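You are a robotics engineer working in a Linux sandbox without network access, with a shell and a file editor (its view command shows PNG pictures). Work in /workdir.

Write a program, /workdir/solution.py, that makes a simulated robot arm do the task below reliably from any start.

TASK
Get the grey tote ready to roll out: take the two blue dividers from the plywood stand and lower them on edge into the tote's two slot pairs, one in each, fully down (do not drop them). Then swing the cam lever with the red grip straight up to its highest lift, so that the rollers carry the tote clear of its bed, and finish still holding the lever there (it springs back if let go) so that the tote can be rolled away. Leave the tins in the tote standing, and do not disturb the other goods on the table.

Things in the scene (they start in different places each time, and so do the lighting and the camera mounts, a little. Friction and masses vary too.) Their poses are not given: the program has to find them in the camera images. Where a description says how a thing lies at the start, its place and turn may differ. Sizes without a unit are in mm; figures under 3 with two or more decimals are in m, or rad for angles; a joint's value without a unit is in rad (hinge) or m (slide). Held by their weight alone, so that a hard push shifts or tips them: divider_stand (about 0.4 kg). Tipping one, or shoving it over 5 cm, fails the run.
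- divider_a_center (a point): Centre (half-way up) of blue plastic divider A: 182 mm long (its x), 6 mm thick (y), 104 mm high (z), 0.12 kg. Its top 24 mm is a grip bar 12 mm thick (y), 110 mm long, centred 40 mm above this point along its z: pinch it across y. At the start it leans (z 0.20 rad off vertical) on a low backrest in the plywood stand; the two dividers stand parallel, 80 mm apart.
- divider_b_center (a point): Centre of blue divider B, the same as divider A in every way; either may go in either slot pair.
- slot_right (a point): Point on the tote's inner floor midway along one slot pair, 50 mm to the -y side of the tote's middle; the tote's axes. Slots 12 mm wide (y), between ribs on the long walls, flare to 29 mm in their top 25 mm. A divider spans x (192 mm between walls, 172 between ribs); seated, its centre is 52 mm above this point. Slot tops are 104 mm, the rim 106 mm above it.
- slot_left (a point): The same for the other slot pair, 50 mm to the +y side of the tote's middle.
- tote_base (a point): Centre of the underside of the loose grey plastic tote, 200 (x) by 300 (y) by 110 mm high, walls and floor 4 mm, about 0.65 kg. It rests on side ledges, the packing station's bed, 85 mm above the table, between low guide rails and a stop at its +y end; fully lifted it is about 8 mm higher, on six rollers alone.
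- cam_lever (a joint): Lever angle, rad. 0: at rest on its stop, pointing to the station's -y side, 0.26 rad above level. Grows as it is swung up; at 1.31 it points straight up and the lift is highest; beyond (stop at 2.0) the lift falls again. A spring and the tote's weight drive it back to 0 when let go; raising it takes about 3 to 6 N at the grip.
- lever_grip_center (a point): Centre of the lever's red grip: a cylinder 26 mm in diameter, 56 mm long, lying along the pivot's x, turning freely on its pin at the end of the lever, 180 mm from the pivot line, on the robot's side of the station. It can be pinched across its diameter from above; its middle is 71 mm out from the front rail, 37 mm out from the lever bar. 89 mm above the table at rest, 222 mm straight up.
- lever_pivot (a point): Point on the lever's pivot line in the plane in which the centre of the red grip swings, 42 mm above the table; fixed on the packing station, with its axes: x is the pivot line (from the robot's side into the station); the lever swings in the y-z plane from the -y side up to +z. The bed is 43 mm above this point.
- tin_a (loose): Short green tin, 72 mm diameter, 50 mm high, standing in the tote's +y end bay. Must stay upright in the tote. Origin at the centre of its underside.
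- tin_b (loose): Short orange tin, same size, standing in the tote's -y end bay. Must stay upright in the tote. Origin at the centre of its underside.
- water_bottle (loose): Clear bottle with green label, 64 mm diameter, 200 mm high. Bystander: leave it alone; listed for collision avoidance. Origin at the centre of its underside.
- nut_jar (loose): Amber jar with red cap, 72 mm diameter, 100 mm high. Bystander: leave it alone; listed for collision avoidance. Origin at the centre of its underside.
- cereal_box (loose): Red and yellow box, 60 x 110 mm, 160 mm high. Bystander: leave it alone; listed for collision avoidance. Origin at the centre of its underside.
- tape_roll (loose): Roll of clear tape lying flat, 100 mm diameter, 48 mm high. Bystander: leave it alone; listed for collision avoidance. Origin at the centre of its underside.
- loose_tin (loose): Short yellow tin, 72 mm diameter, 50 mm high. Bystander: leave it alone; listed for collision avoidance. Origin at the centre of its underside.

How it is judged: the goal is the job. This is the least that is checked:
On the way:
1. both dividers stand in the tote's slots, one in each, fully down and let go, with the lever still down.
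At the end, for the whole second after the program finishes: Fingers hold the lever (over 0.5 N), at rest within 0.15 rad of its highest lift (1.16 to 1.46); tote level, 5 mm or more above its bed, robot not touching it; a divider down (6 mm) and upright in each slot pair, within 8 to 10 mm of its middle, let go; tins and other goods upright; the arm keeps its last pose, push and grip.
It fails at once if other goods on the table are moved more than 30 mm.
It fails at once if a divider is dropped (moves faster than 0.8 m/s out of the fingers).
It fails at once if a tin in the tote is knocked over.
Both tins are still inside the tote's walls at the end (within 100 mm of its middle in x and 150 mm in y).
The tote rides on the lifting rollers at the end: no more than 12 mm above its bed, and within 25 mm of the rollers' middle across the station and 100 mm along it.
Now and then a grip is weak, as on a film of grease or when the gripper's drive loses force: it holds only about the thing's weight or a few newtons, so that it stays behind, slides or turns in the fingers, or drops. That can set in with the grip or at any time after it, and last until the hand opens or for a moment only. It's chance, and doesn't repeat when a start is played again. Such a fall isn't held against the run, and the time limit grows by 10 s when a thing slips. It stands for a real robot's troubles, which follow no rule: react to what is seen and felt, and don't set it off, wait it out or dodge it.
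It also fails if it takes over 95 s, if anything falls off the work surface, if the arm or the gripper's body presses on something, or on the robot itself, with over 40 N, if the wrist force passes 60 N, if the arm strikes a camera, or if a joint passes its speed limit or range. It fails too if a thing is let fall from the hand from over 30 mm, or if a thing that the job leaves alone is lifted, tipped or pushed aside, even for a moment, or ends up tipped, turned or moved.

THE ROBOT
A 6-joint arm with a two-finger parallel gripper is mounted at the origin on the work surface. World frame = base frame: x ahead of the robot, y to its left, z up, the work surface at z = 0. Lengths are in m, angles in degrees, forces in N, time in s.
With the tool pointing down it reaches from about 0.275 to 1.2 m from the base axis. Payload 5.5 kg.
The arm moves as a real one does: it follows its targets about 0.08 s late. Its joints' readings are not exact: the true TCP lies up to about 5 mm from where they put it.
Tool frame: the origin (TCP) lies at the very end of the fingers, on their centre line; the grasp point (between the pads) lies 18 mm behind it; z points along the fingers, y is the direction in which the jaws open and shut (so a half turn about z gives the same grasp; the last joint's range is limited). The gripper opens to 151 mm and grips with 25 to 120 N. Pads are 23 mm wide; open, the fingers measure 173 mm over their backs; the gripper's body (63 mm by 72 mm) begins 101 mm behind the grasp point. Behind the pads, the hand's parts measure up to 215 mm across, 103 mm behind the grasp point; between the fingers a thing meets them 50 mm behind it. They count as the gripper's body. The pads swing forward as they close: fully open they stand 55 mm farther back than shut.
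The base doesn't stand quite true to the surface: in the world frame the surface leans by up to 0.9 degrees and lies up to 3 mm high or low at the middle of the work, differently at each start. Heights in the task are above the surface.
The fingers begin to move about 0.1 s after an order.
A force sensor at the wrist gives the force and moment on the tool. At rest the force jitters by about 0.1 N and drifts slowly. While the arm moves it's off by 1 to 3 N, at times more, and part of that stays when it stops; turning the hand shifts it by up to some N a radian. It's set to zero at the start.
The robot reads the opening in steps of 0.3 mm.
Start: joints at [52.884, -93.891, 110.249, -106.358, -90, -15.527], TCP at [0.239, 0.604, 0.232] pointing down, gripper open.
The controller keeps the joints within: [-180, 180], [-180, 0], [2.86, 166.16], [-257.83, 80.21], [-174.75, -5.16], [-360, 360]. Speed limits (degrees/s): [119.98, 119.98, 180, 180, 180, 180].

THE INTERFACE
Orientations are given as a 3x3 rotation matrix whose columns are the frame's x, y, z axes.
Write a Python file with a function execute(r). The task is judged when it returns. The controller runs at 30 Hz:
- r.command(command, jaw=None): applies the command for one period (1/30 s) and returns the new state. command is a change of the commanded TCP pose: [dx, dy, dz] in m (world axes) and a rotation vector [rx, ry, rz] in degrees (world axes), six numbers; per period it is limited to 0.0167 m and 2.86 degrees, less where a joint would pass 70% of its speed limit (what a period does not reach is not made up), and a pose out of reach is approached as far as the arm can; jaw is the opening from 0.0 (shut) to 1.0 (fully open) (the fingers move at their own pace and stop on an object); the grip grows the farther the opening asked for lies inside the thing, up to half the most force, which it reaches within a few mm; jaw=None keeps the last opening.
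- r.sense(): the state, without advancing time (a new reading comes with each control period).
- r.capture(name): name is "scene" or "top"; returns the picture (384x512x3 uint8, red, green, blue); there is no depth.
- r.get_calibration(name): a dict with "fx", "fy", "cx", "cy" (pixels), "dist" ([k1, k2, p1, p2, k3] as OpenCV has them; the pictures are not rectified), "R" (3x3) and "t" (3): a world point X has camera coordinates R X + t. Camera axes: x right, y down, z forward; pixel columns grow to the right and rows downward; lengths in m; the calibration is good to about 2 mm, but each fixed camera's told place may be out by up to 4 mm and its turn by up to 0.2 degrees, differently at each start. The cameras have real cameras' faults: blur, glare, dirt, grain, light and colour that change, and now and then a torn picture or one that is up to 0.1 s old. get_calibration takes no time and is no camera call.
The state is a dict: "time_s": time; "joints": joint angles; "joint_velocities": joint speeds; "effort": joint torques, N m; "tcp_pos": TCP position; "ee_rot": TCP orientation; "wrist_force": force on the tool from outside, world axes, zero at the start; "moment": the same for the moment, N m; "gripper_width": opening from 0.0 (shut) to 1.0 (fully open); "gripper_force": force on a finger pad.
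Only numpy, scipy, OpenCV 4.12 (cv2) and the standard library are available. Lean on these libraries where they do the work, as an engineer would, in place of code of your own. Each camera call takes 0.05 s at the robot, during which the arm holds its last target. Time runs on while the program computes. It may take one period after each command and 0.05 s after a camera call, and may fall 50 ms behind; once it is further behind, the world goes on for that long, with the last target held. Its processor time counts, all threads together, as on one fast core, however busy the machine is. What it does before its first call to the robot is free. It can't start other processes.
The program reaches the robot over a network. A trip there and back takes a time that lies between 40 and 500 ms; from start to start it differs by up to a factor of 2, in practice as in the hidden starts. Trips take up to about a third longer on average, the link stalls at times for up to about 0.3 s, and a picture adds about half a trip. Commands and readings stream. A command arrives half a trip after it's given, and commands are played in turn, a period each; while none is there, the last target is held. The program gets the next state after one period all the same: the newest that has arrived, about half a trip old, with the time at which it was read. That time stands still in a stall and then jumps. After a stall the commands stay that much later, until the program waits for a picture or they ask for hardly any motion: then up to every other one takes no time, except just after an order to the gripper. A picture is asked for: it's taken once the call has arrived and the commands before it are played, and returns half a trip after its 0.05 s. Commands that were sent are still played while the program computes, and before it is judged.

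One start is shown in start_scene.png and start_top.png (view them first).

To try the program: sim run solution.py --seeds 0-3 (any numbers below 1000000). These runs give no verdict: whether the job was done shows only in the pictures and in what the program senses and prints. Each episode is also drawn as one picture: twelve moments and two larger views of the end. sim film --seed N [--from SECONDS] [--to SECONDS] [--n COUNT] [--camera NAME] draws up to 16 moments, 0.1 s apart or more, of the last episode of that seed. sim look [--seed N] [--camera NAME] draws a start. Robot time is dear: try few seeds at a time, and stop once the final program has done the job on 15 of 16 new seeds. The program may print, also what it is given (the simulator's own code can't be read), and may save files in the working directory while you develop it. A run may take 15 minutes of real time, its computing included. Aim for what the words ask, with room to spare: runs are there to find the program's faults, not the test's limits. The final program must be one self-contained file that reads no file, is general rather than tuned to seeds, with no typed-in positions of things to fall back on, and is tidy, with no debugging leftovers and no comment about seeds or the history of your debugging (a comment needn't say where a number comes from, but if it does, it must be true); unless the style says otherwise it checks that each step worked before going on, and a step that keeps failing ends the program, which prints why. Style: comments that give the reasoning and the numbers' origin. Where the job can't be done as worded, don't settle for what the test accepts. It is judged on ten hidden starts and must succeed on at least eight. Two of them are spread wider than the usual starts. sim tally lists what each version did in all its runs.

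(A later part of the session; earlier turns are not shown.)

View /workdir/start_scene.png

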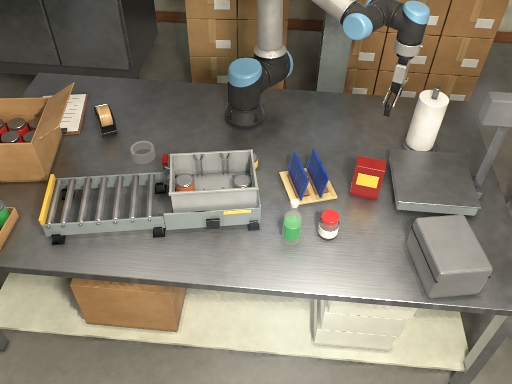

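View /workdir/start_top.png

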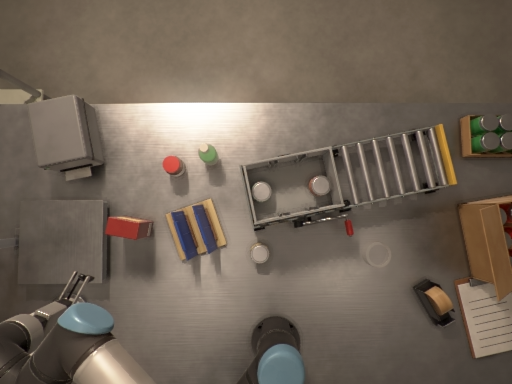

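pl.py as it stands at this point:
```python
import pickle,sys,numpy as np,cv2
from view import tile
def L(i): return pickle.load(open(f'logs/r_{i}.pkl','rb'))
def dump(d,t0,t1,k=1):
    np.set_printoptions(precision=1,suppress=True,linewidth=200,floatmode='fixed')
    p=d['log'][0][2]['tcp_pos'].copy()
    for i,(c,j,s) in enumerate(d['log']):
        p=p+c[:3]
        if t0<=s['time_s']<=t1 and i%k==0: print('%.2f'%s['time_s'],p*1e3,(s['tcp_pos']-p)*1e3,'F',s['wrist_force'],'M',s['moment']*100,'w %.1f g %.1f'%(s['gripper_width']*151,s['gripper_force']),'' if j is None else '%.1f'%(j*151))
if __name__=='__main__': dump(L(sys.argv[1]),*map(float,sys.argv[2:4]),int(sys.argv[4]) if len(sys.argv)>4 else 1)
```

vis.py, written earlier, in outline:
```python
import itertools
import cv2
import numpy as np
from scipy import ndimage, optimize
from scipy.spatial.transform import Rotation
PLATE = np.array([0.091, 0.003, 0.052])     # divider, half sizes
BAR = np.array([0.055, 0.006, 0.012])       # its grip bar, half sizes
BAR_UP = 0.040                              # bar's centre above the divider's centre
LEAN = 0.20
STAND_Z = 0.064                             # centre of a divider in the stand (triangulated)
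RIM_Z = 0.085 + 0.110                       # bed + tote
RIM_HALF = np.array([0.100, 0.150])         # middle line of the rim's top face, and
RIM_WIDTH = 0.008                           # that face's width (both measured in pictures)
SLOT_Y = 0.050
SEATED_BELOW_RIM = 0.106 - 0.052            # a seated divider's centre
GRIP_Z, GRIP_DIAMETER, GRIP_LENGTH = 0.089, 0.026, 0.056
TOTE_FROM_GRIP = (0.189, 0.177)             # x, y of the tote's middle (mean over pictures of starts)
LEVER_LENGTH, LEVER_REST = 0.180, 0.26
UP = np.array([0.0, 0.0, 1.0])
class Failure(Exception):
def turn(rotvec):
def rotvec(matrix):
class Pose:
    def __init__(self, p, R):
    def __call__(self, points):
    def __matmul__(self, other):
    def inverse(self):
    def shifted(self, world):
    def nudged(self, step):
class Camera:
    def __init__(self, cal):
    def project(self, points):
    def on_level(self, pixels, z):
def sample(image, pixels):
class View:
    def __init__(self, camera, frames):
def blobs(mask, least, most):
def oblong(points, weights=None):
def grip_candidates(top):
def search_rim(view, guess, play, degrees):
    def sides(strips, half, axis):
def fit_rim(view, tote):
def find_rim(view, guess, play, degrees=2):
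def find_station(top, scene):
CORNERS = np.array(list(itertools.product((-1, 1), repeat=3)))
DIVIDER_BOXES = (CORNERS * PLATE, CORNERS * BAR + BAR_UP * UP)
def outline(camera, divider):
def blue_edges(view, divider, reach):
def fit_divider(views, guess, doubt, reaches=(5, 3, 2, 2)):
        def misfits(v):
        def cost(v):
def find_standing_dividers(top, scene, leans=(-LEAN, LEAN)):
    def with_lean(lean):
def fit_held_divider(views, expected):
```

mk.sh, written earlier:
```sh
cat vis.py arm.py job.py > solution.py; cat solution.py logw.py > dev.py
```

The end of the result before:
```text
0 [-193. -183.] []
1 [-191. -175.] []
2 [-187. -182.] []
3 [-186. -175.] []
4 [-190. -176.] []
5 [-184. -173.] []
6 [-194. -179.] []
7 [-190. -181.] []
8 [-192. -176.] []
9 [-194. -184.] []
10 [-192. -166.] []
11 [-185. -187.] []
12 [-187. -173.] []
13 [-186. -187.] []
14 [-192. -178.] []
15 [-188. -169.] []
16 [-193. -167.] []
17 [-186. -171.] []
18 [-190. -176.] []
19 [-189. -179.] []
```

```bash
cd /workdir; sh mk.sh; sim run dev.py --seeds 20-27 | sed 's/np.float64//g; s/\([0-9]\.[0-9][0-9][0-9][0-9]\)[0-9]*/\1/g' | grep -v ' rim ' | cut -c1-170
```

```text
seed 20: ran (56.08 s, 1.19 s of it while the program computed)
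  peaks (forces smoothed over 0.04 s; joint_speed as a share of its limit): {'wrist_N': 24.04, 'joint_speed': 0.44}
  printed:
    9.0 held [ 0.3674 -2.2217  1.9784] [-0.7445 -0.4085 -0.1868] [(0.9345), (0.7882)]
    17.0 stop 0.0036 [-4.3947 -0.0038 15.3216] [-0.      0.      0.0012]
    20.5 tote moved [0.0002 0.     0.    ]
    20.6 seated? [ 1.9783  0.3899 -9.9508] [0.7027 0.3478 0.4483] [(0.6341), (0.5)]
    20.6 seated? [-0.837  -0.5324  0.5014] [ 0.0743 -0.4298  0.0257] [(0.0357), (0.0)]
    28.6 held [ 3.9172 -1.2731  0.0364] [-0.7308 -0.8906  0.3188] [(0.9541), (0.8275)]
    38.1 stop 0.0034 [-1.0966 -0.1349  4.4033] [0.     0.     0.0009]
    41.4 tote moved [-0.  0.  0.]
    41.4 seated? [ 0.3696  1.6483 -1.6344] [ 0.3703 -0.6276  0.5269] [(0.7530), (0.5844)]
    41.5 seated? [0.1079 2.2943 2.0598] [-0.9611 -0.2269  0.1866] [(0.9518), (0.6410)]
    46.9 lever [-0.0002  0.0044 -0.    ] [-0.8805  0.9023  2.3578] 0.0230
    54.3 up 5.4891 [ 1.3133 -2.8781 -1.3238] 61.0350 0.0230 [0.0018 0.1825 0.1134]
    54.5 rise [-0.0074 -0.0026  0.    ]
    54.7 done: both dividers are seated and the lever is held up
    log 692187
seed 21: ran (52.88 s, 0.89 s of it while the program computed)
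  peaks (forces smoothed over 0.04 s; joint_speed as a share of its limit): {'wrist_N': 28.17, 'joint_speed': 0.47}
  printed:
    8.6 held [ 2.1553  5.6168 -1.3833] [-0.941  -0.0682  0.1909] [(0.9603), (0.8674)]
    16.7 stop 0.0016 [ 1.4991 -0.6475  5.3868] [ 0.     -0.     -0.0011]
    20.1 tote moved [ 0. -0.  0.]
    20.1 seated? [2.4015 2.8494 0.0444] [-0.3379  0.3562  0.311 ] [(1.0), (0.6052)]
    20.2 seated? [0. 0. 0.] [0. 0. 0.] [(0.0), (0.0)]
    28.2 held [ 4.4638 -0.9574 -0.8435] [-1.0424  0.2053  0.2481] [(0.9809), (0.8795)]
    36.1 stop 0.0018 [ 1.7286 -0.8272  6.4255] [ 0.      0.     -0.0009]
    39.3 tote moved [ 0. -0.  0.]
    39.4 seated? [ 2.6608  2.3268 -0.371 ] [-0.3032  0.2991  0.251 ] [(1.0), (0.6052)]
    39.4 seated? [ 0.9848 -2.3831 -3.2568] [-4.1379 -0.0559 -0.3317] [(1.0), (0.4342)]
    43.8 lever [ 0.0001  0.0006 -0.    ] [-1.4124  1.0647  3.0358] 0.0230
    51.1 up 4.2452 [-1.3673 -2.9006 -1.5979] 60.7284 0.0230 [0.0008 0.1696 0.1139]
    51.3 rise [-0.0039 -0.0043  0.    ]
    51.5 done: both dividers are seated and the lever is held up
    log 837139
seed 22: ran (54.68 s, 1.18 s of it while the program computed)
  peaks (forces smoothed over 0.04 s; joint_speed as a share of its limit): {'wrist_N': 31.72, 'joint_speed': 0.45}
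  printed:
    8.9 held [ 0.4605  0.1929 -2.6188] [-0.8425  0.5706 -0.0023] [(0.9444), (0.8518)]
    16.9 stop 0.0002 [-4.6841 -0.5985 13.4493] [-0.      0.     -0.0026]
    20.5 tote moved [-0. -0.  0.]
    20.5 seated? [-0.1432 -0.284   4.2312] [ 0.0818 -0.4672 -0.1105] [(0.8902), (0.3466)]
    20.5 seated? [0. 0. 0.] [0. 0. 0.] [(0.0), (0.0)]
    28.8 held [-0.8756  0.1248 -3.5931] [-0.6995  0.8993  0.1704] [(0.9375), (0.8554)]
    37.3 stop 0.0008 [-2.2435  0.1098 11.8039] [-0.      0.     -0.0017]
    40.6 tote moved [0.0001 0.     0.    ]
    40.7 seated? [ 2.1913 -5.6393  2.7571] [-6.9584 -0.026   0.0385] [(1.0), (0.68)]
    40.7 seated? [ 0.2314 -1.8003 -2.2774] [-0.6224  0.9651 -0.7599] [(0.9166), (0.6578)]
    45.5 lever [-0.0002  0.0027 -0.    ] [-0.7558  0.9403  2.5051] 0.0228
    52.9 up 4.2380 [ 0.927  -3.0413 -0.4161] 61.0857 0.0225 [0.0023 0.1761 0.1145]
    53.1 rise [-0.0075 -0.0021  0.    ]
    53.3 done: both dividers are seated and the lever is held up
    log 1057812
seed 23: ran (55.91 s, 1.01 s of it while the program computed)
  peaks (forces smoothed over 0.04 s; joint_speed as a share of its limit): {'wrist_N': 25.89, 'joint_speed': 0.45}
  printed:
    8.9 held [ 1.8787 -2.9242 -2.3269] [-0.7621 -0.6627 -0.2761] [(0.9504), (0.8965)]
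    18.1 stop 0.0002 [-5.4449 -0.5824 14.8589] [-0.     -0.     -0.0024]
    21.7 tote moved [ 0.0003 -0.0001  0.    ]
    21.8 seated? [ 1.515   0.3963 -1.7962] [-2.2625  0.0542 -0.2081] [(0.9610), (0.6538)]
    21.8 seated? [4.4297 0.     2.8626] [ 0.      0.1622 -0.    ] [(0.0123), (0.0)]
    30.1 held [ -0.2297  -0.7735 -12.3666] [-0.3589 -1.1531 -0.1397] [(0.9142), (0.9090)]
    38.5 stop -0.0004 [-2.9305 -1.1601  9.6182] [-0.     -0.     -0.0032]
    42.2 tote moved [0.0002 0.     0.    ]
    42.3 seated? [ 1.891  -0.1796 -3.3526] [-2.2593 -0.2371 -0.2519] [(0.9610), (0.6153)]
    42.3 seated? [ 0.5435  1.0035 -0.7512] [-0.8297  0.5137 -0.0798] [(0.5308), (0.65)]
    46.8 lever [0.0001 0.0008 0.    ] [-1.8245  0.3414  3.0241] 0.0230
    54.1 up 3.9658 [-1.6257 -2.477  -1.5302] 60.5657 0.0230 [-0.0017  0.1785  0.1141]
    54.3 rise [-0.0077 -0.0008  0.    ]
    54.5 done: both dividers are seated and the lever is held up
    log 746197
seed 24: ran (60.33 s, 2.03 s of it while the program computed)
  peaks (forces smoothed over 0.04 s; joint_speed as a share of its limit): {'wrist_N': 30.84, 'joint_speed': 0.51}
  printed:
    10.2 held [ 3.5117  8.2798 -1.8871] [-0.8984 -0.7055  0.4124] [(0.9047), (0.8888)]
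    20.0 stop 0.0018 [-4.2661 -0.3814 12.4439] [ 0.     -0.     -0.0009]
    23.8 tote moved [ 0. -0.  0.]
    23.8 seated? [ 1.6956 -1.7878 -0.9956] [ 0.9645 -0.2426 -0.2902] [(0.9629), (0.6315)]
    23.8 seated? [0. 0. 0.] [0. 0. 0.] [(0.0), (0.0)]
    32.4 held [3.3271 0.4562 4.4128] [-0.7521 -0.9598  0.6285] [(0.9), (0.8902)]
    42.2 stop 0.0007 [-3.4701  0.0701 13.921 ] [ 0.     -0.     -0.0021]
    45.8 tote moved [0.0001 0.0001 0.    ]
    45.8 seated? [ 1.8471 -1.976  -1.6089] [ 0.3471 -0.2231 -0.2938] [(0.8875), (0.6052)]
    45.8 seated? [ 1.6841 -2.2405 -1.2726] [ 0.4564 -0.8803 -0.8731] [(0.9642), (0.6533)]
    50.8 lever [-0.      0.0023  0.    ] [-1.4548 -3.8289  1.5313] 0.0225
    58.3 up 6.2186 [ 0.0358 -3.0333  0.658 ] 61.2354 0.0220 [-0.0023  0.1646  0.1172]
    58.6 rise [-0.0078 -0.0029  0.    ]
    58.9 done: both dividers are seated and the lever is held up
    log 963282
seed 25: ran (59.45 s, 0.7 s of it while the program computed)
  peaks (forces smoothed over 0.04 s; joint_speed as a share of its limit): {'wrist_N': 31.11, 'joint_speed': 0.47}
  printed:
    9.1 held [1.7804 0.6586 0.3366] [-1.008   0.7902 -0.2135] [(0.9716), (0.8780)]
    18.6 stop -0.0004 [ 1.5786 -0.4802  5.0601] [-0.      0.     -0.0032]
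    22.2 tote moved [ 0. -0.  0.]
    22.2 seated? [ 0.7086  2.4994 -0.076 ] [ 0.4042  0.0532 -0.2467] [(0.575), (0.48)]
    22.2 seated? [-4.5051 -1.1897  1.3576] [ 0.3311 -0.2042  0.0477] [(0.0370), (0.0131)]
    30.9 held [ 2.524  -0.4787 -0.0274] [-0.9478  0.2518 -0.078 ] [(0.9), (0.8795)]
    41.6 stop -0.0012 [ 1.7046 -0.1531  5.5214] [ 0.     -0.     -0.0041]
    45.1 tote moved [0.0001 0.     0.    ]
    45.2 seated? [1.2331 2.1129 0.755 ] [-0.242   0.3232 -0.4929] [(0.5569), (0.5)]
    45.2 seated? [-2.6968  1.229  -1.9898] [-0.7449  0.569  -0.1588] [(0.8148), (0.6052)]
    50.1 lever [ 0.      0.0028 -0.    ] [-0.8319  1.2434  2.7293] 0.0230
    57.5 up 5.7426 [ 0.8065 -3.0492 -0.16  ] 61.0627 0.0228 [0.004  0.1766 0.1144]
    57.8 rise [-0.008  -0.0022  0.    ]
    58.0 done: both dividers are seated and the lever is held up
    log 992644
seed 26: ran (54.21 s, 2.86 s of it while the program computed)
  peaks (forces smoothed over 0.04 s; joint_speed as a share of its limit): {'wrist_N': 16.62, 'joint_speed': 0.35}
  printed:
    5.2 no firm hold on the grip bar (17 mm, 31 N)
    9.5 tote moved [ 0.     -0.0001  0.    ]
    9.5 seated? [-2.9041  0.1652 -0.181 ] [ 0.1833 -0.3181 -0.0147] [(0.0519), (0.0)]
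    9.5 seated? [-3.6913  2.2614 -2.0325] [-0.6899 -0.0459  0.1331] [(0.0375), (0.0)]
    13.7 no firm hold on the grip bar (17 mm, 35 N)
    18.0 tote moved [ 0. -0.  0.]
    18.0 seated? [-2.9221 -0.1465 -0.0585] [ 0.0991 -0.2546  0.0047] [(0.0519), (0.0)]
    18.0 seated? [-3.7868  1.0547 -1.5041] [-0.4342 -0.1231  0.0673] [(0.0375), (0.0)]
    22.1 no firm hold on the grip bar (17 mm, 35 N)
    26.4 tote moved [-0.  0.  0.]
    26.5 seated? [-2.8204 -0.6253  0.1404] [-0.028  -0.2909  0.03  ] [(0.0519), (0.0)]
    26.5 seated? [-3.6533  2.1946 -1.9767] [-0.6625 -0.1045  0.1326] [(0.0375), (0.0)]
    30.8 no firm hold on the grip bar (17 mm, 41 N)
    35.1 tote moved [ 0. -0.  0.]
    35.2 seated? [-2.9097  0.1993 -0.1922] [ 0.2119 -0.3142 -0.0165] [(0.0519), (0.0)]
    35.2 seated? [-3.8977  2.3076 -2.0745] [-0.6967 -0.1097  0.1379] [(0.0375), (0.0)]
    39.3 no firm hold on the grip bar (18 mm, 26 N)
    43.7 tote moved [-0.  0.  0.]
    43.8 seated? [-2.9633  0.2924  0.247 ] [-0.3429 -0.1804 -0.0217] [(0.0519), (0.0128)]
    43.8 seated? [-4.0692  2.2542 -2.0403] [-0.6835 -0.114   0.137 ] [(0.0375), (0.0)]
    48.0 no firm hold on the grip bar (17 mm, 42 N)
    52.5 tote moved [-0.  0.  0.]
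    52.6 seated? [-2.8582 -0.2414 -0.0172] [ 0.0679 -0.311   0.0082] [(0.0519), (0.0)]
    52.6 seated? [-3.8108 -0.1677 -0.0248] [ 0.0252 -0.1437  0.0056] [(0.025), (0.0)]
    52.8 stopped: the dividers are still not in their slots
    log 840814
seed 27: ran (56.55 s, 0.98 s of it while the program computed)
  peaks (forces smoothed over 0.04 s; joint_speed as a share of its limit): {'wrist_N': 24.98, 'joint_speed': 0.44}
  printed:
    8.7 held [ 2.6779 -0.3525  0.275 ] [-0.5099 -0.7424  0.239 ] [(0.9901), (0.8554)]
    17.1 stop 0.0017 [-1.3339 -0.6083  4.8736] [ 0.      0.     -0.0008]
    20.7 tote moved [ 0.0001 -0.      0.    ]
    20.8 seated? [ 0.6998 -5.0031 -2.4631] [-3.6231 -0.0651 -0.4654] [(0.9870), (0.4473)]
    20.8 seated? [0. 0. 0.] [0. 0. 0.] [(0.0), (0.0)]
    29.3 held [ 3.5712 -1.0529  0.5437] [-0.7176 -0.5821  0.3402] [(0.9528), (0.9036)]
    39.3 stop -0.0003 [-4.8018 -0.6113 13.5577] [ 0.     0.    -0.003]
    42.6 tote moved [0.0001 0.     0.    ]
    42.6 seated? [ 0.8908 -4.2097 -0.6753] [-3.478  -0.2102 -0.3327] [(0.9870), (0.4342)]
    42.7 seated? [ 0.2576 -0.3262 -0.0059] [ 0.5789  0.1413 -0.3459] [(0.9012), (0.5844)]
    47.4 lever [ 0.0001  0.0018 -0.    ] [-1.1013 -0.2723  2.9851] 0.0223
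    54.7 up 5.5755 [-1.0615 -2.9588  1.5861] 61.3463 0.0223 [-0.0016  0.1756  0.1169]
    54.9 rise [-0.0077 -0.0016  0.    ]
    55.1 done: both dividers are seated and the lever is held up
    log 855210
seed 20 drawn, picture: /workdir/pics/film_41_20.png
seed 21 drawn, picture: /workdir/pics/film_41_21.png
seed 22 drawn, picture: /workdir/pics/film_41_22.png
seed 23 drawn, picture: /workdir/pics/film_41_23.png
seed 24 drawn, picture: /workdir/pics/film_41_24.png
seed 25 drawn, picture: /workdir/pics/film_41_25.png
seed 26 drawn, picture: /workdir/pics/film_41_26.png
seed 27 drawn, picture: /workdir/pics/film_41_27.png
8 run
```

```bash
cd /workdir; python3 pl.py 840814 4.6 5.8; python3 pl.py 746197 25.5 30 3 | cut -c1-130; cat > p9.py <<'E'
from pl import *
from vis import *
T=[]
def crop(d,i,cam,poses,c,k=5,h=45):
    n,im,s,_=d['pics'][i]; u=cam[n].project(c).astype(int)-h
    o=cv2.resize(im[u[1]:u[1]+2*h,u[0]:u[0]+2*h,::-1],None,fx=k,fy=k,interpolation=cv2.INTER_CUBIC)
    for p in poses:
        for a,b in cam[n].project(p(outline(cam[n],p)[0])): cv2.circle(o,(int((a-u[0]+.5)*k),int((b-u[1]+.5)*k)),1,(0,255,0),-1)
    T.append(o)
def start(i):
    d=L(i); cam={n:Camera(d['cal'][n]) for n in d['cal']}
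    V=lambda *k:View(cam[d['pics'][k[0]][0]],[d['pics'][j][1] for j in k])
    tote,grip=find_station(V(0,1,2),V(3,4,5)); return d,cam,V,tote
if __name__=='__main__':
  for i,k in((840814,6),(746197,8)):
    d,cam,V,tote=start(i); dv,lean=find_standing_dividers(V(0,1,2),V(3,4,5)); print(lean,[(p.p,Rotation.from_matrix(p.R).as_euler('ZYX',True)) for p in dv])
    crop(d,0,cam,dv,dv[0].p);crop(d,3,cam,dv,dv[0].p); c=dv[0].p
    dv,lean=find_standing_dividers(V(k),V(k+1),[lean]); print([p.p for p in dv]); crop(d,k,cam,dv,c);crop(d,k+1,cam,dv,c)
  d,cam,V,tote=start(837139)
  for k in(3,-4,-3,-2): crop(d,k,cam,[],tote.p,k=4,h=56); T[-1]=cv2.resize(T[-1],(450,450)); print(find_rim(V(k),tote,(.016,.016)).p-tote.p)
  cv2.imwrite('t.png',tile(T,4))
E
python3 p9.py
```

View /workdir/t.png

```text
4.62 [514.8 320.4  88.1] [-0.0 -1.0  4.5] F [-0.1 -0.1 -0.4] M [-62.0  -8.2   0.2] w 50.1 g 0.0 
4.64 [514.8 320.4  88.1] [-0.1 -0.7  3.4] F [-0.0  0.2 -0.5] M [-61.2  -7.2  -1.1] w 50.1 g 0.0 
4.68 [514.8 320.4  88.1] [-0.1 -0.4  1.8] F [-0.0  0.5 -0.7] M [-61.2  -8.6  -1.1] w 50.1 g 0.0 
4.72 [514.8 320.4  88.1] [-0.1 -0.2  0.9] F [-0.4  0.4 -0.6] M [-61.0  -7.3  -1.5] w 50.1 g 0.0 
4.74 [514.8 320.4  88.1] [-0.2 -0.2  0.5] F [-0.4  0.4 -0.5] M [-60.5  -7.5  -2.1] w 50.1 g 0.0 
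4.78 [514.8 320.4  88.1] [-0.2 -0.1  0.1] F [-0.3  0.1 -0.4] M [-60.9  -8.0  -1.2] w 50.1 g 0.0 35.0
4.82 [514.8 320.4  88.1] [-0.1 -0.0 -0.1] F [-0.4  0.2 -0.4] M [-61.3  -8.4  -1.3] w 50.1 g 0.0 31.8
4.85 [514.8 320.4  88.1] [-0.1 -0.0 -0.1] F [-0.2  0.4 -0.2] M [-61.5  -8.4  -1.1] w 50.1 g 0.0 28.6
4.88 [514.8 320.4  88.1] [-0.1 -0.0 -0.1] F [-0.3  0.3 -0.2] M [-61.0  -8.1  -1.5] w 50.1 g 0.0 25.5
4.92 [514.8 320.4  88.1] [-0.0 -0.0 -0.0] F [-0.2  0.2 -0.4] M [-60.8  -8.4  -1.1] w 50.1 g 0.0 22.3
4.95 [514.8 320.4  88.1] [-0.0 -0.0 -0.0] F [-0.2  0.4 -0.1] M [-61.7  -7.2  -1.1] w 50.1 g 0.0 19.1
4.98 [514.8 320.4  88.1] [-0.0  0.0 -0.0] F [-0.2  0.3 -0.1] M [-61.4  -8.5  -1.4] w 46.2 g 0.0 15.9
5.02 [514.8 320.4  88.1] [-0.0  0.0 -0.0] F [-0.2  0.3 -0.3] M [-61.1  -8.3  -1.4] w 41.0 g 0.0 12.7
5.05 [514.8 320.4  88.1] [-0.0  0.0 -0.0] F [-0.1  0.4 -0.3] M [-61.3  -9.0  -0.1] w 35.8 g 0.0 9.5
5.08 [514.8 320.4  88.1] [-0.0 -0.0 -0.0] F [-0.2 -2.0  0.1] M [-164.5  -16.8    1.7] w 30.3 g 1.6 6.4
5.12 [514.8 320.4  88.1] [ 0.0 -0.2 -0.0] F [ 0.2 -1.2 -0.8] M [-106.5  -19.0   -2.1] w 25.2 g 0.3 3.2
5.15 [514.8 320.4  88.1] [ 0.0 -0.1 -0.0] F [ 0.1 -1.2 -0.4] M [-72.7  -9.0   0.5] w 20.2 g 2.4 0.0
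5.18 [514.8 320.4  88.1] [0.2 0.0 0.2] F [-2.0 -1.8 11.3] M [-96.2  77.5  18.9] w 17.4 g 30.9 
5.22 [514.8 320.4  88.1] [0.5 0.1 0.6] F [-3.1 -3.7 18.0] M [-151.1  133.7   27.1] w 14.8 g 55.4 40.0
5.25 [514.8 320.4  88.1] [ 0.9 -0.0  0.9] F [-2.2 -3.7 14.4] M [-159.6   99.9   18.1] w 14.5 g 56.0 
5.28 [514.8 320.4  88.1] [ 0.9 -0.0  0.9] F [-2.5 -3.6 13.9] M [-159.4   99.4   19.1] w 14.5 g 55.8 
5.32 [514.8 320.4  88.1] [ 0.9 -0.1  0.9] F [-2.5 -3.9 13.8] M [-157.7   95.9   18.0] w 14.5 g 55.8 
5.35 [514.8 320.4  88.1] [ 0.9 -0.1  0.9] F [-2.4 -3.7 13.6] M [-158.5   95.1   18.4] w 14.5 g 55.8 
5.38 [514.8 320.4  88.1] [ 0.9 -0.1  0.9] F [-2.4 -3.8 13.8] M [-157.7   95.5   18.5] w 14.5 g 55.8 
5.42 [514.8 320.4  88.1] [ 0.9 -0.1  0.8] F [ 1.0 -1.7  1.6] M [-114.9  -41.7   -5.3] w 18.4 g 11.3 
5.45 [514.8 320.4  88.1] [ 0.5 -0.1  0.5] F [-0.3  0.2 -0.4] M [-62.0  -4.7  -0.1] w 23.3 g 0.0 
5.47 [514.8 320.4  88.1] [ 0.2 -0.0  0.3] F [-0.3  0.2 -0.1] M [-61.5  -3.5   0.3] w 27.5 g 0.0 
5.52 [514.8 320.4  88.1] [ 0.1 -0.0  0.1] F [-0.3  0.3 -0.0] M [-62.3  -7.0  -0.7] w 34.0 g 0.0 
5.55 [514.8 320.4  88.1] [ 0.0 -0.0  0.0] F [-0.1  0.2 -0.1] M [-61.2  -7.2   0.0] w 38.9 g 0.0 
5.58 [514.8 320.4  88.1] [ 0.0 -0.0  0.0] F [-0.1  0.4 -0.2] M [-61.5  -7.3  -0.5] w 39.9 g 0.0 
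5.62 [514.8 320.3  88.5] [-0.0  0.1 -0.4] F [0.0 0.3 0.0] M [-61.4  -7.7  -0.3] w 39.9 g 0.0 
5.64 [514.8 320.2  89.2] [-0.0  0.2 -1.1] F [-0.1  0.3 -0.0] M [-61.3  -7.5  -0.8] w 39.9 g 0.0 
5.64 [514.9 320.0  90.4] [-0.1  0.4 -2.3] F [-0.1  0.3 -0.0] M [-61.3  -7.5  -0.8] w 39.9 g 0.0 
5.72 [514.9 319.7  91.9] [-0.1  0.7 -3.8] F [-0.0  0.3 -0.2] M [-61.2  -9.2  -1.4] w 39.9 g 0.0 
5.74 [515.0 319.3  93.7] [-0.2  1.1 -5.6] F [-0.3  0.2 -0.0] M [-63.4  -7.4   0.0] w 39.9 g 0.0 
5.78 [515.0 318.8  96.0] [-0.3  1.5 -7.6] F [ 0.1  0.2 -0.4] M [-62.0  -8.5  -1.0] w 39.9 g 0.0 
25.56 [406.1 402.6  84.5] [-0.2  0.1  0.7] F [-0.4 -0.7 -0.4] M [62.0 13.7  1.9] w 50.1 g 0.0 
25.66 [406.1 402.6  84.5] [-0.1 -0.1 -0.1] F [-0.4 -0.7  0.3] M [61.3 13.8  1.9] w 50.1 g 0.0 28.6
25.76 [406.1 402.6  84.5] [-0.0 -0.0 -0.0] F [-0.4 -0.6  0.5] M [62.0 13.7  1.0] w 50.1 g 0.0 19.1
25.86 [406.1 402.6  84.5] [-0.0 -0.0 -0.0] F [-0.3 -0.8  0.3] M [62.9 13.5  1.8] w 37.1 g 0.0 9.5
25.96 [406.1 402.6  84.5] [-0.0 -0.0 -0.0] F [-0.5 -0.7  0.2] M [62.4 12.8  1.6] w 21.0 g 0.0 0.0
26.06 [406.1 402.6  84.5] [ 0.2 -0.0  0.2] F [-3.6 -3.3 15.3] M [-192.7   83.9   -5.9] w 11.2 g 25.7 
26.16 [406.1 402.6  84.5] [0.6 0.1 0.7] F [-1.9 -3.4 12.1] M [-155.4   56.4   -4.3] w 9.1 g 60.3 
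26.26 [406.1 402.7  84.8] [0.6 0.1 0.4] F [-1.7 -3.4 12.0] M [-152.9   55.7   -3.2] w 9.1 g 60.3 
26.35 [406.0 403.2  87.5] [ 0.8 -0.5 -2.3] F [-1.7 -3.4 12.0] M [-152.7   55.2   -2.6] w 9.1 g 60.3 
26.46 [405.8 404.3  92.9] [ 0.7 -1.5 -7.4] F [ 0.6 -2.2  0.9] M [  2.6 -11.7  14.5] w 8.8 g 60.1 
26.55 [405.5 405.9 101.1] [  0.4  -2.8 -13.6] F [-0.1 -1.6 -1.8] M [51.4 12.0  4.9] w 8.8 g 60.1 
26.66 [405.0 408.0 111.9] [  0.5  -3.8 -18.6] F [-0.3 -1.2 -2.0] M [67.1 14.5  1.6] w 8.8 g 60.2 
26.76 [404.6 410.2 124.2] [  0.7  -4.3 -22.6] F [ 0.0 -0.7 -1.9] M [69.7 14.1  1.3] w 8.8 g 60.2 
26.86 [404.2 412.0 140.2] [  0.6  -4.0 -27.7] F [-0.1 -0.7 -2.2] M [69.7 14.6  0.7] w 8.8 g 60.2 
26.96 [403.9 413.2 160.3] [  0.4  -3.0 -35.3] F [ 0.1 -0.7 -2.0] M [73.7 15.5  2.0] w 8.8 g 60.2 
27.06 [403.8 413.9 184.7] [  0.2  -2.0 -43.5] F [ 0.0 -0.9 -1.8] M [74.4 15.7  1.0] w 8.8 g 60.2 
27.16 [403.8 414.1 213.3] [ -0.0  -1.0 -51.7] F [-0.7 -0.8 -1.5] M [74.0 15.2  2.4] w 8.8 g 60.2 
27.26 [403.8 414.1 243.3] [ -0.1  -0.3 -57.1] F [ 0.8 -2.3 -1.3] M [11.0 -3.0 -0.5] w 8.8 g 60.9 
27.36 [404.4 412.8 272.0] [ -0.7   1.3 -57.2] F [-1.0 -0.3 -1.4] M [70.9 15.0  2.0] w 11.4 g 15.2 
27.46 [408.4 404.7 294.1] [ -4.6   9.4 -49.3] F [-0.1 -1.0 -0.6] M [73.4 14.3  1.6] w 7.5 g 65.4 
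27.56 [416.0 389.5 309.1] [-10.9  22.7 -36.2] F [-0.7  0.6 -0.0] M [92.4 25.6  1.3] w 7.5 g 65.4 
27.67 [427.1 366.9 317.0] [-17.3  35.8 -20.7] F [-1.0  1.5  0.7] M [90.5 26.2  0.4] w 7.5 g 65.4 
27.76 [441.7 337.5 318.1] [-24.6  50.6  -8.7] F [-1.4  0.6  1.1] M [86.1 26.1  0.7] w 7.5 g 65.4 
27.86 [457.2 306.1 317.3] [-28.8  59.0  -0.5] F [-0.6  1.1  0.2] M [77.8 26.7  0.4] w 7.5 g 65.4 
27.96 [472.7 274.7 316.6] [-29.9  61.0   1.6] F [ 0.2  0.2 -0.1] M [47.8 13.6  1.3] w 7.5 g 65.5 
28.06 [488.2 243.4 315.8] [-30.1  61.1   1.5] F [ 0.3 -1.3 -2.0] M [31.3  9.8  1.6] w 7.5 g 65.5 
28.16 [503.7 212.0 315.0] [-30.1  61.0   1.5] F [-0.1  0.1 -1.7] M [19.6  9.1  0.3] w 7.5 g 65.5 
28.26 [519.3 180.6 314.2] [-30.1  61.0   1.5] F [-0.0 -0.7 -1.0] M [7.7 8.4 0.5] w 7.5 g 65.5 
28.36 [534.8 149.3 313.5] [-30.1  61.1   1.4] F [ 0.3 -0.8 -1.0] M [-2.1  8.1  0.1] w 7.5 g 65.5 
28.45 [550.3 117.9 312.7] [-31.4  63.7   1.5] F [-0.7 -1.5 -1.5] M [-13.3   9.3   1.1] w 7.5 g 65.5 
28.56 [565.8  86.5 311.9] [-30.1  61.1   1.4] F [-0.7 -2.0 -1.7] M [-25.2   7.5   1.7] w 7.5 g 65.5 
28.67 [581.3  55.2 311.1] [-28.8  58.5   1.4] F [-0.3 -1.6 -1.9] M [-37.6   7.6   1.0] w 7.5 g 65.5 
28.76 [596.8  23.8 310.4] [-30.1  61.1   1.4] F [-0.3 -1.3 -1.7] M [-47.0   8.0   1.0] w 7.5 g 65.5 
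28.85 [612.4  -7.5 309.6] [-31.4  63.7   1.5] F [-0.7 -0.6 -0.7] M [-58.5   9.3   0.9] w 7.5 g 65.5 
28.96 [627.9 -38.9 308.8] [-30.1  61.1   1.5] F [-0.1 -1.0 -1.1] M [-70.8   9.3  -0.0] w 7.5 g 65.5 
29.06 [643.1 -69.8 308.1] [-29.8  60.6   1.5] F [-1.1 -0.1 -0.8] M [-81.5  10.4   0.2] w 7.5 g 65.5 
29.16 [655.5 -94.8 307.4] [-26.7  54.3   1.3] F [-0.8  0.5 -1.6] M [-93.2  11.5  -0.1] w 7.5 g 65.5 
29.26 [ 664.3 -112.6  307.0] [-20.6  41.8   1.0] F [-0.3 -1.4 -1.2] M [-129.4    1.7   -3.6] w 7.5 g 65.5 
29.35 [ 669.6 -123.2  306.7] [-14.6  29.4   0.5] F [-0.7 -2.6 -1.7] M [-143.2    1.0   -5.0] w 7.5 g 65.5 
29.46 [ 671.2 -126.5  306.7] [-6.8 13.5  0.0] F [ 0.2 -2.6 -1.2] M [-149.7    3.7   -5.3] w 7.5 g 65.5 
29.55 [ 671.2 -126.5  306.7] [-2.1  3.9 -0.2] F [-0.1 -2.6 -1.3] M [-150.5    4.0   -5.6] w 7.5 g 65.5 
rim 1.00 1.00 rim 0.82 0.90 0.2 [(array([0.51417333, 0.32472028, 0.06653096]), array([ 7.82644704,  0.09379986, 11.42487331])), (array([0.51439058, 0.40584003, 0.06532392]), array([ 7.86385048,  0.11911468, 11.53562908]))]
[array([0.5149968 , 0.33068073, 0.06547299]), array([0.51480982, 0.41229636, 0.06552291])]
rim 0.78 0.80 rim 0.83 0.95 -0.2 [(array([0.40915122, 0.31374583, 0.06276353]), array([ 12.0217314 ,   0.1568763 , -11.34396142])), (array([0.40632187, 0.39484585, 0.06213046]), array([ 1.18263309e+01,  7.04648453e-03, -1.13317409e+01]))]
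[array([0.4066391 , 0.39532564, 0.06290971])]
rim 0.86 1.00 rim 0.80 0.90 rim 0.82 0.85 [-2.96666841e-05 -1.52769262e-04  0.00000000e+00]
rim 0.84 0.90 [-7.95550367e-05 -1.72630588e-05  0.00000000e+00]
rim 0.83 0.90 [-9.77411339e-05  1.58037086e-05  0.00000000e+00]
rim 0.73 0.95 [-0.00786247 -0.00074669  0.        ]
```

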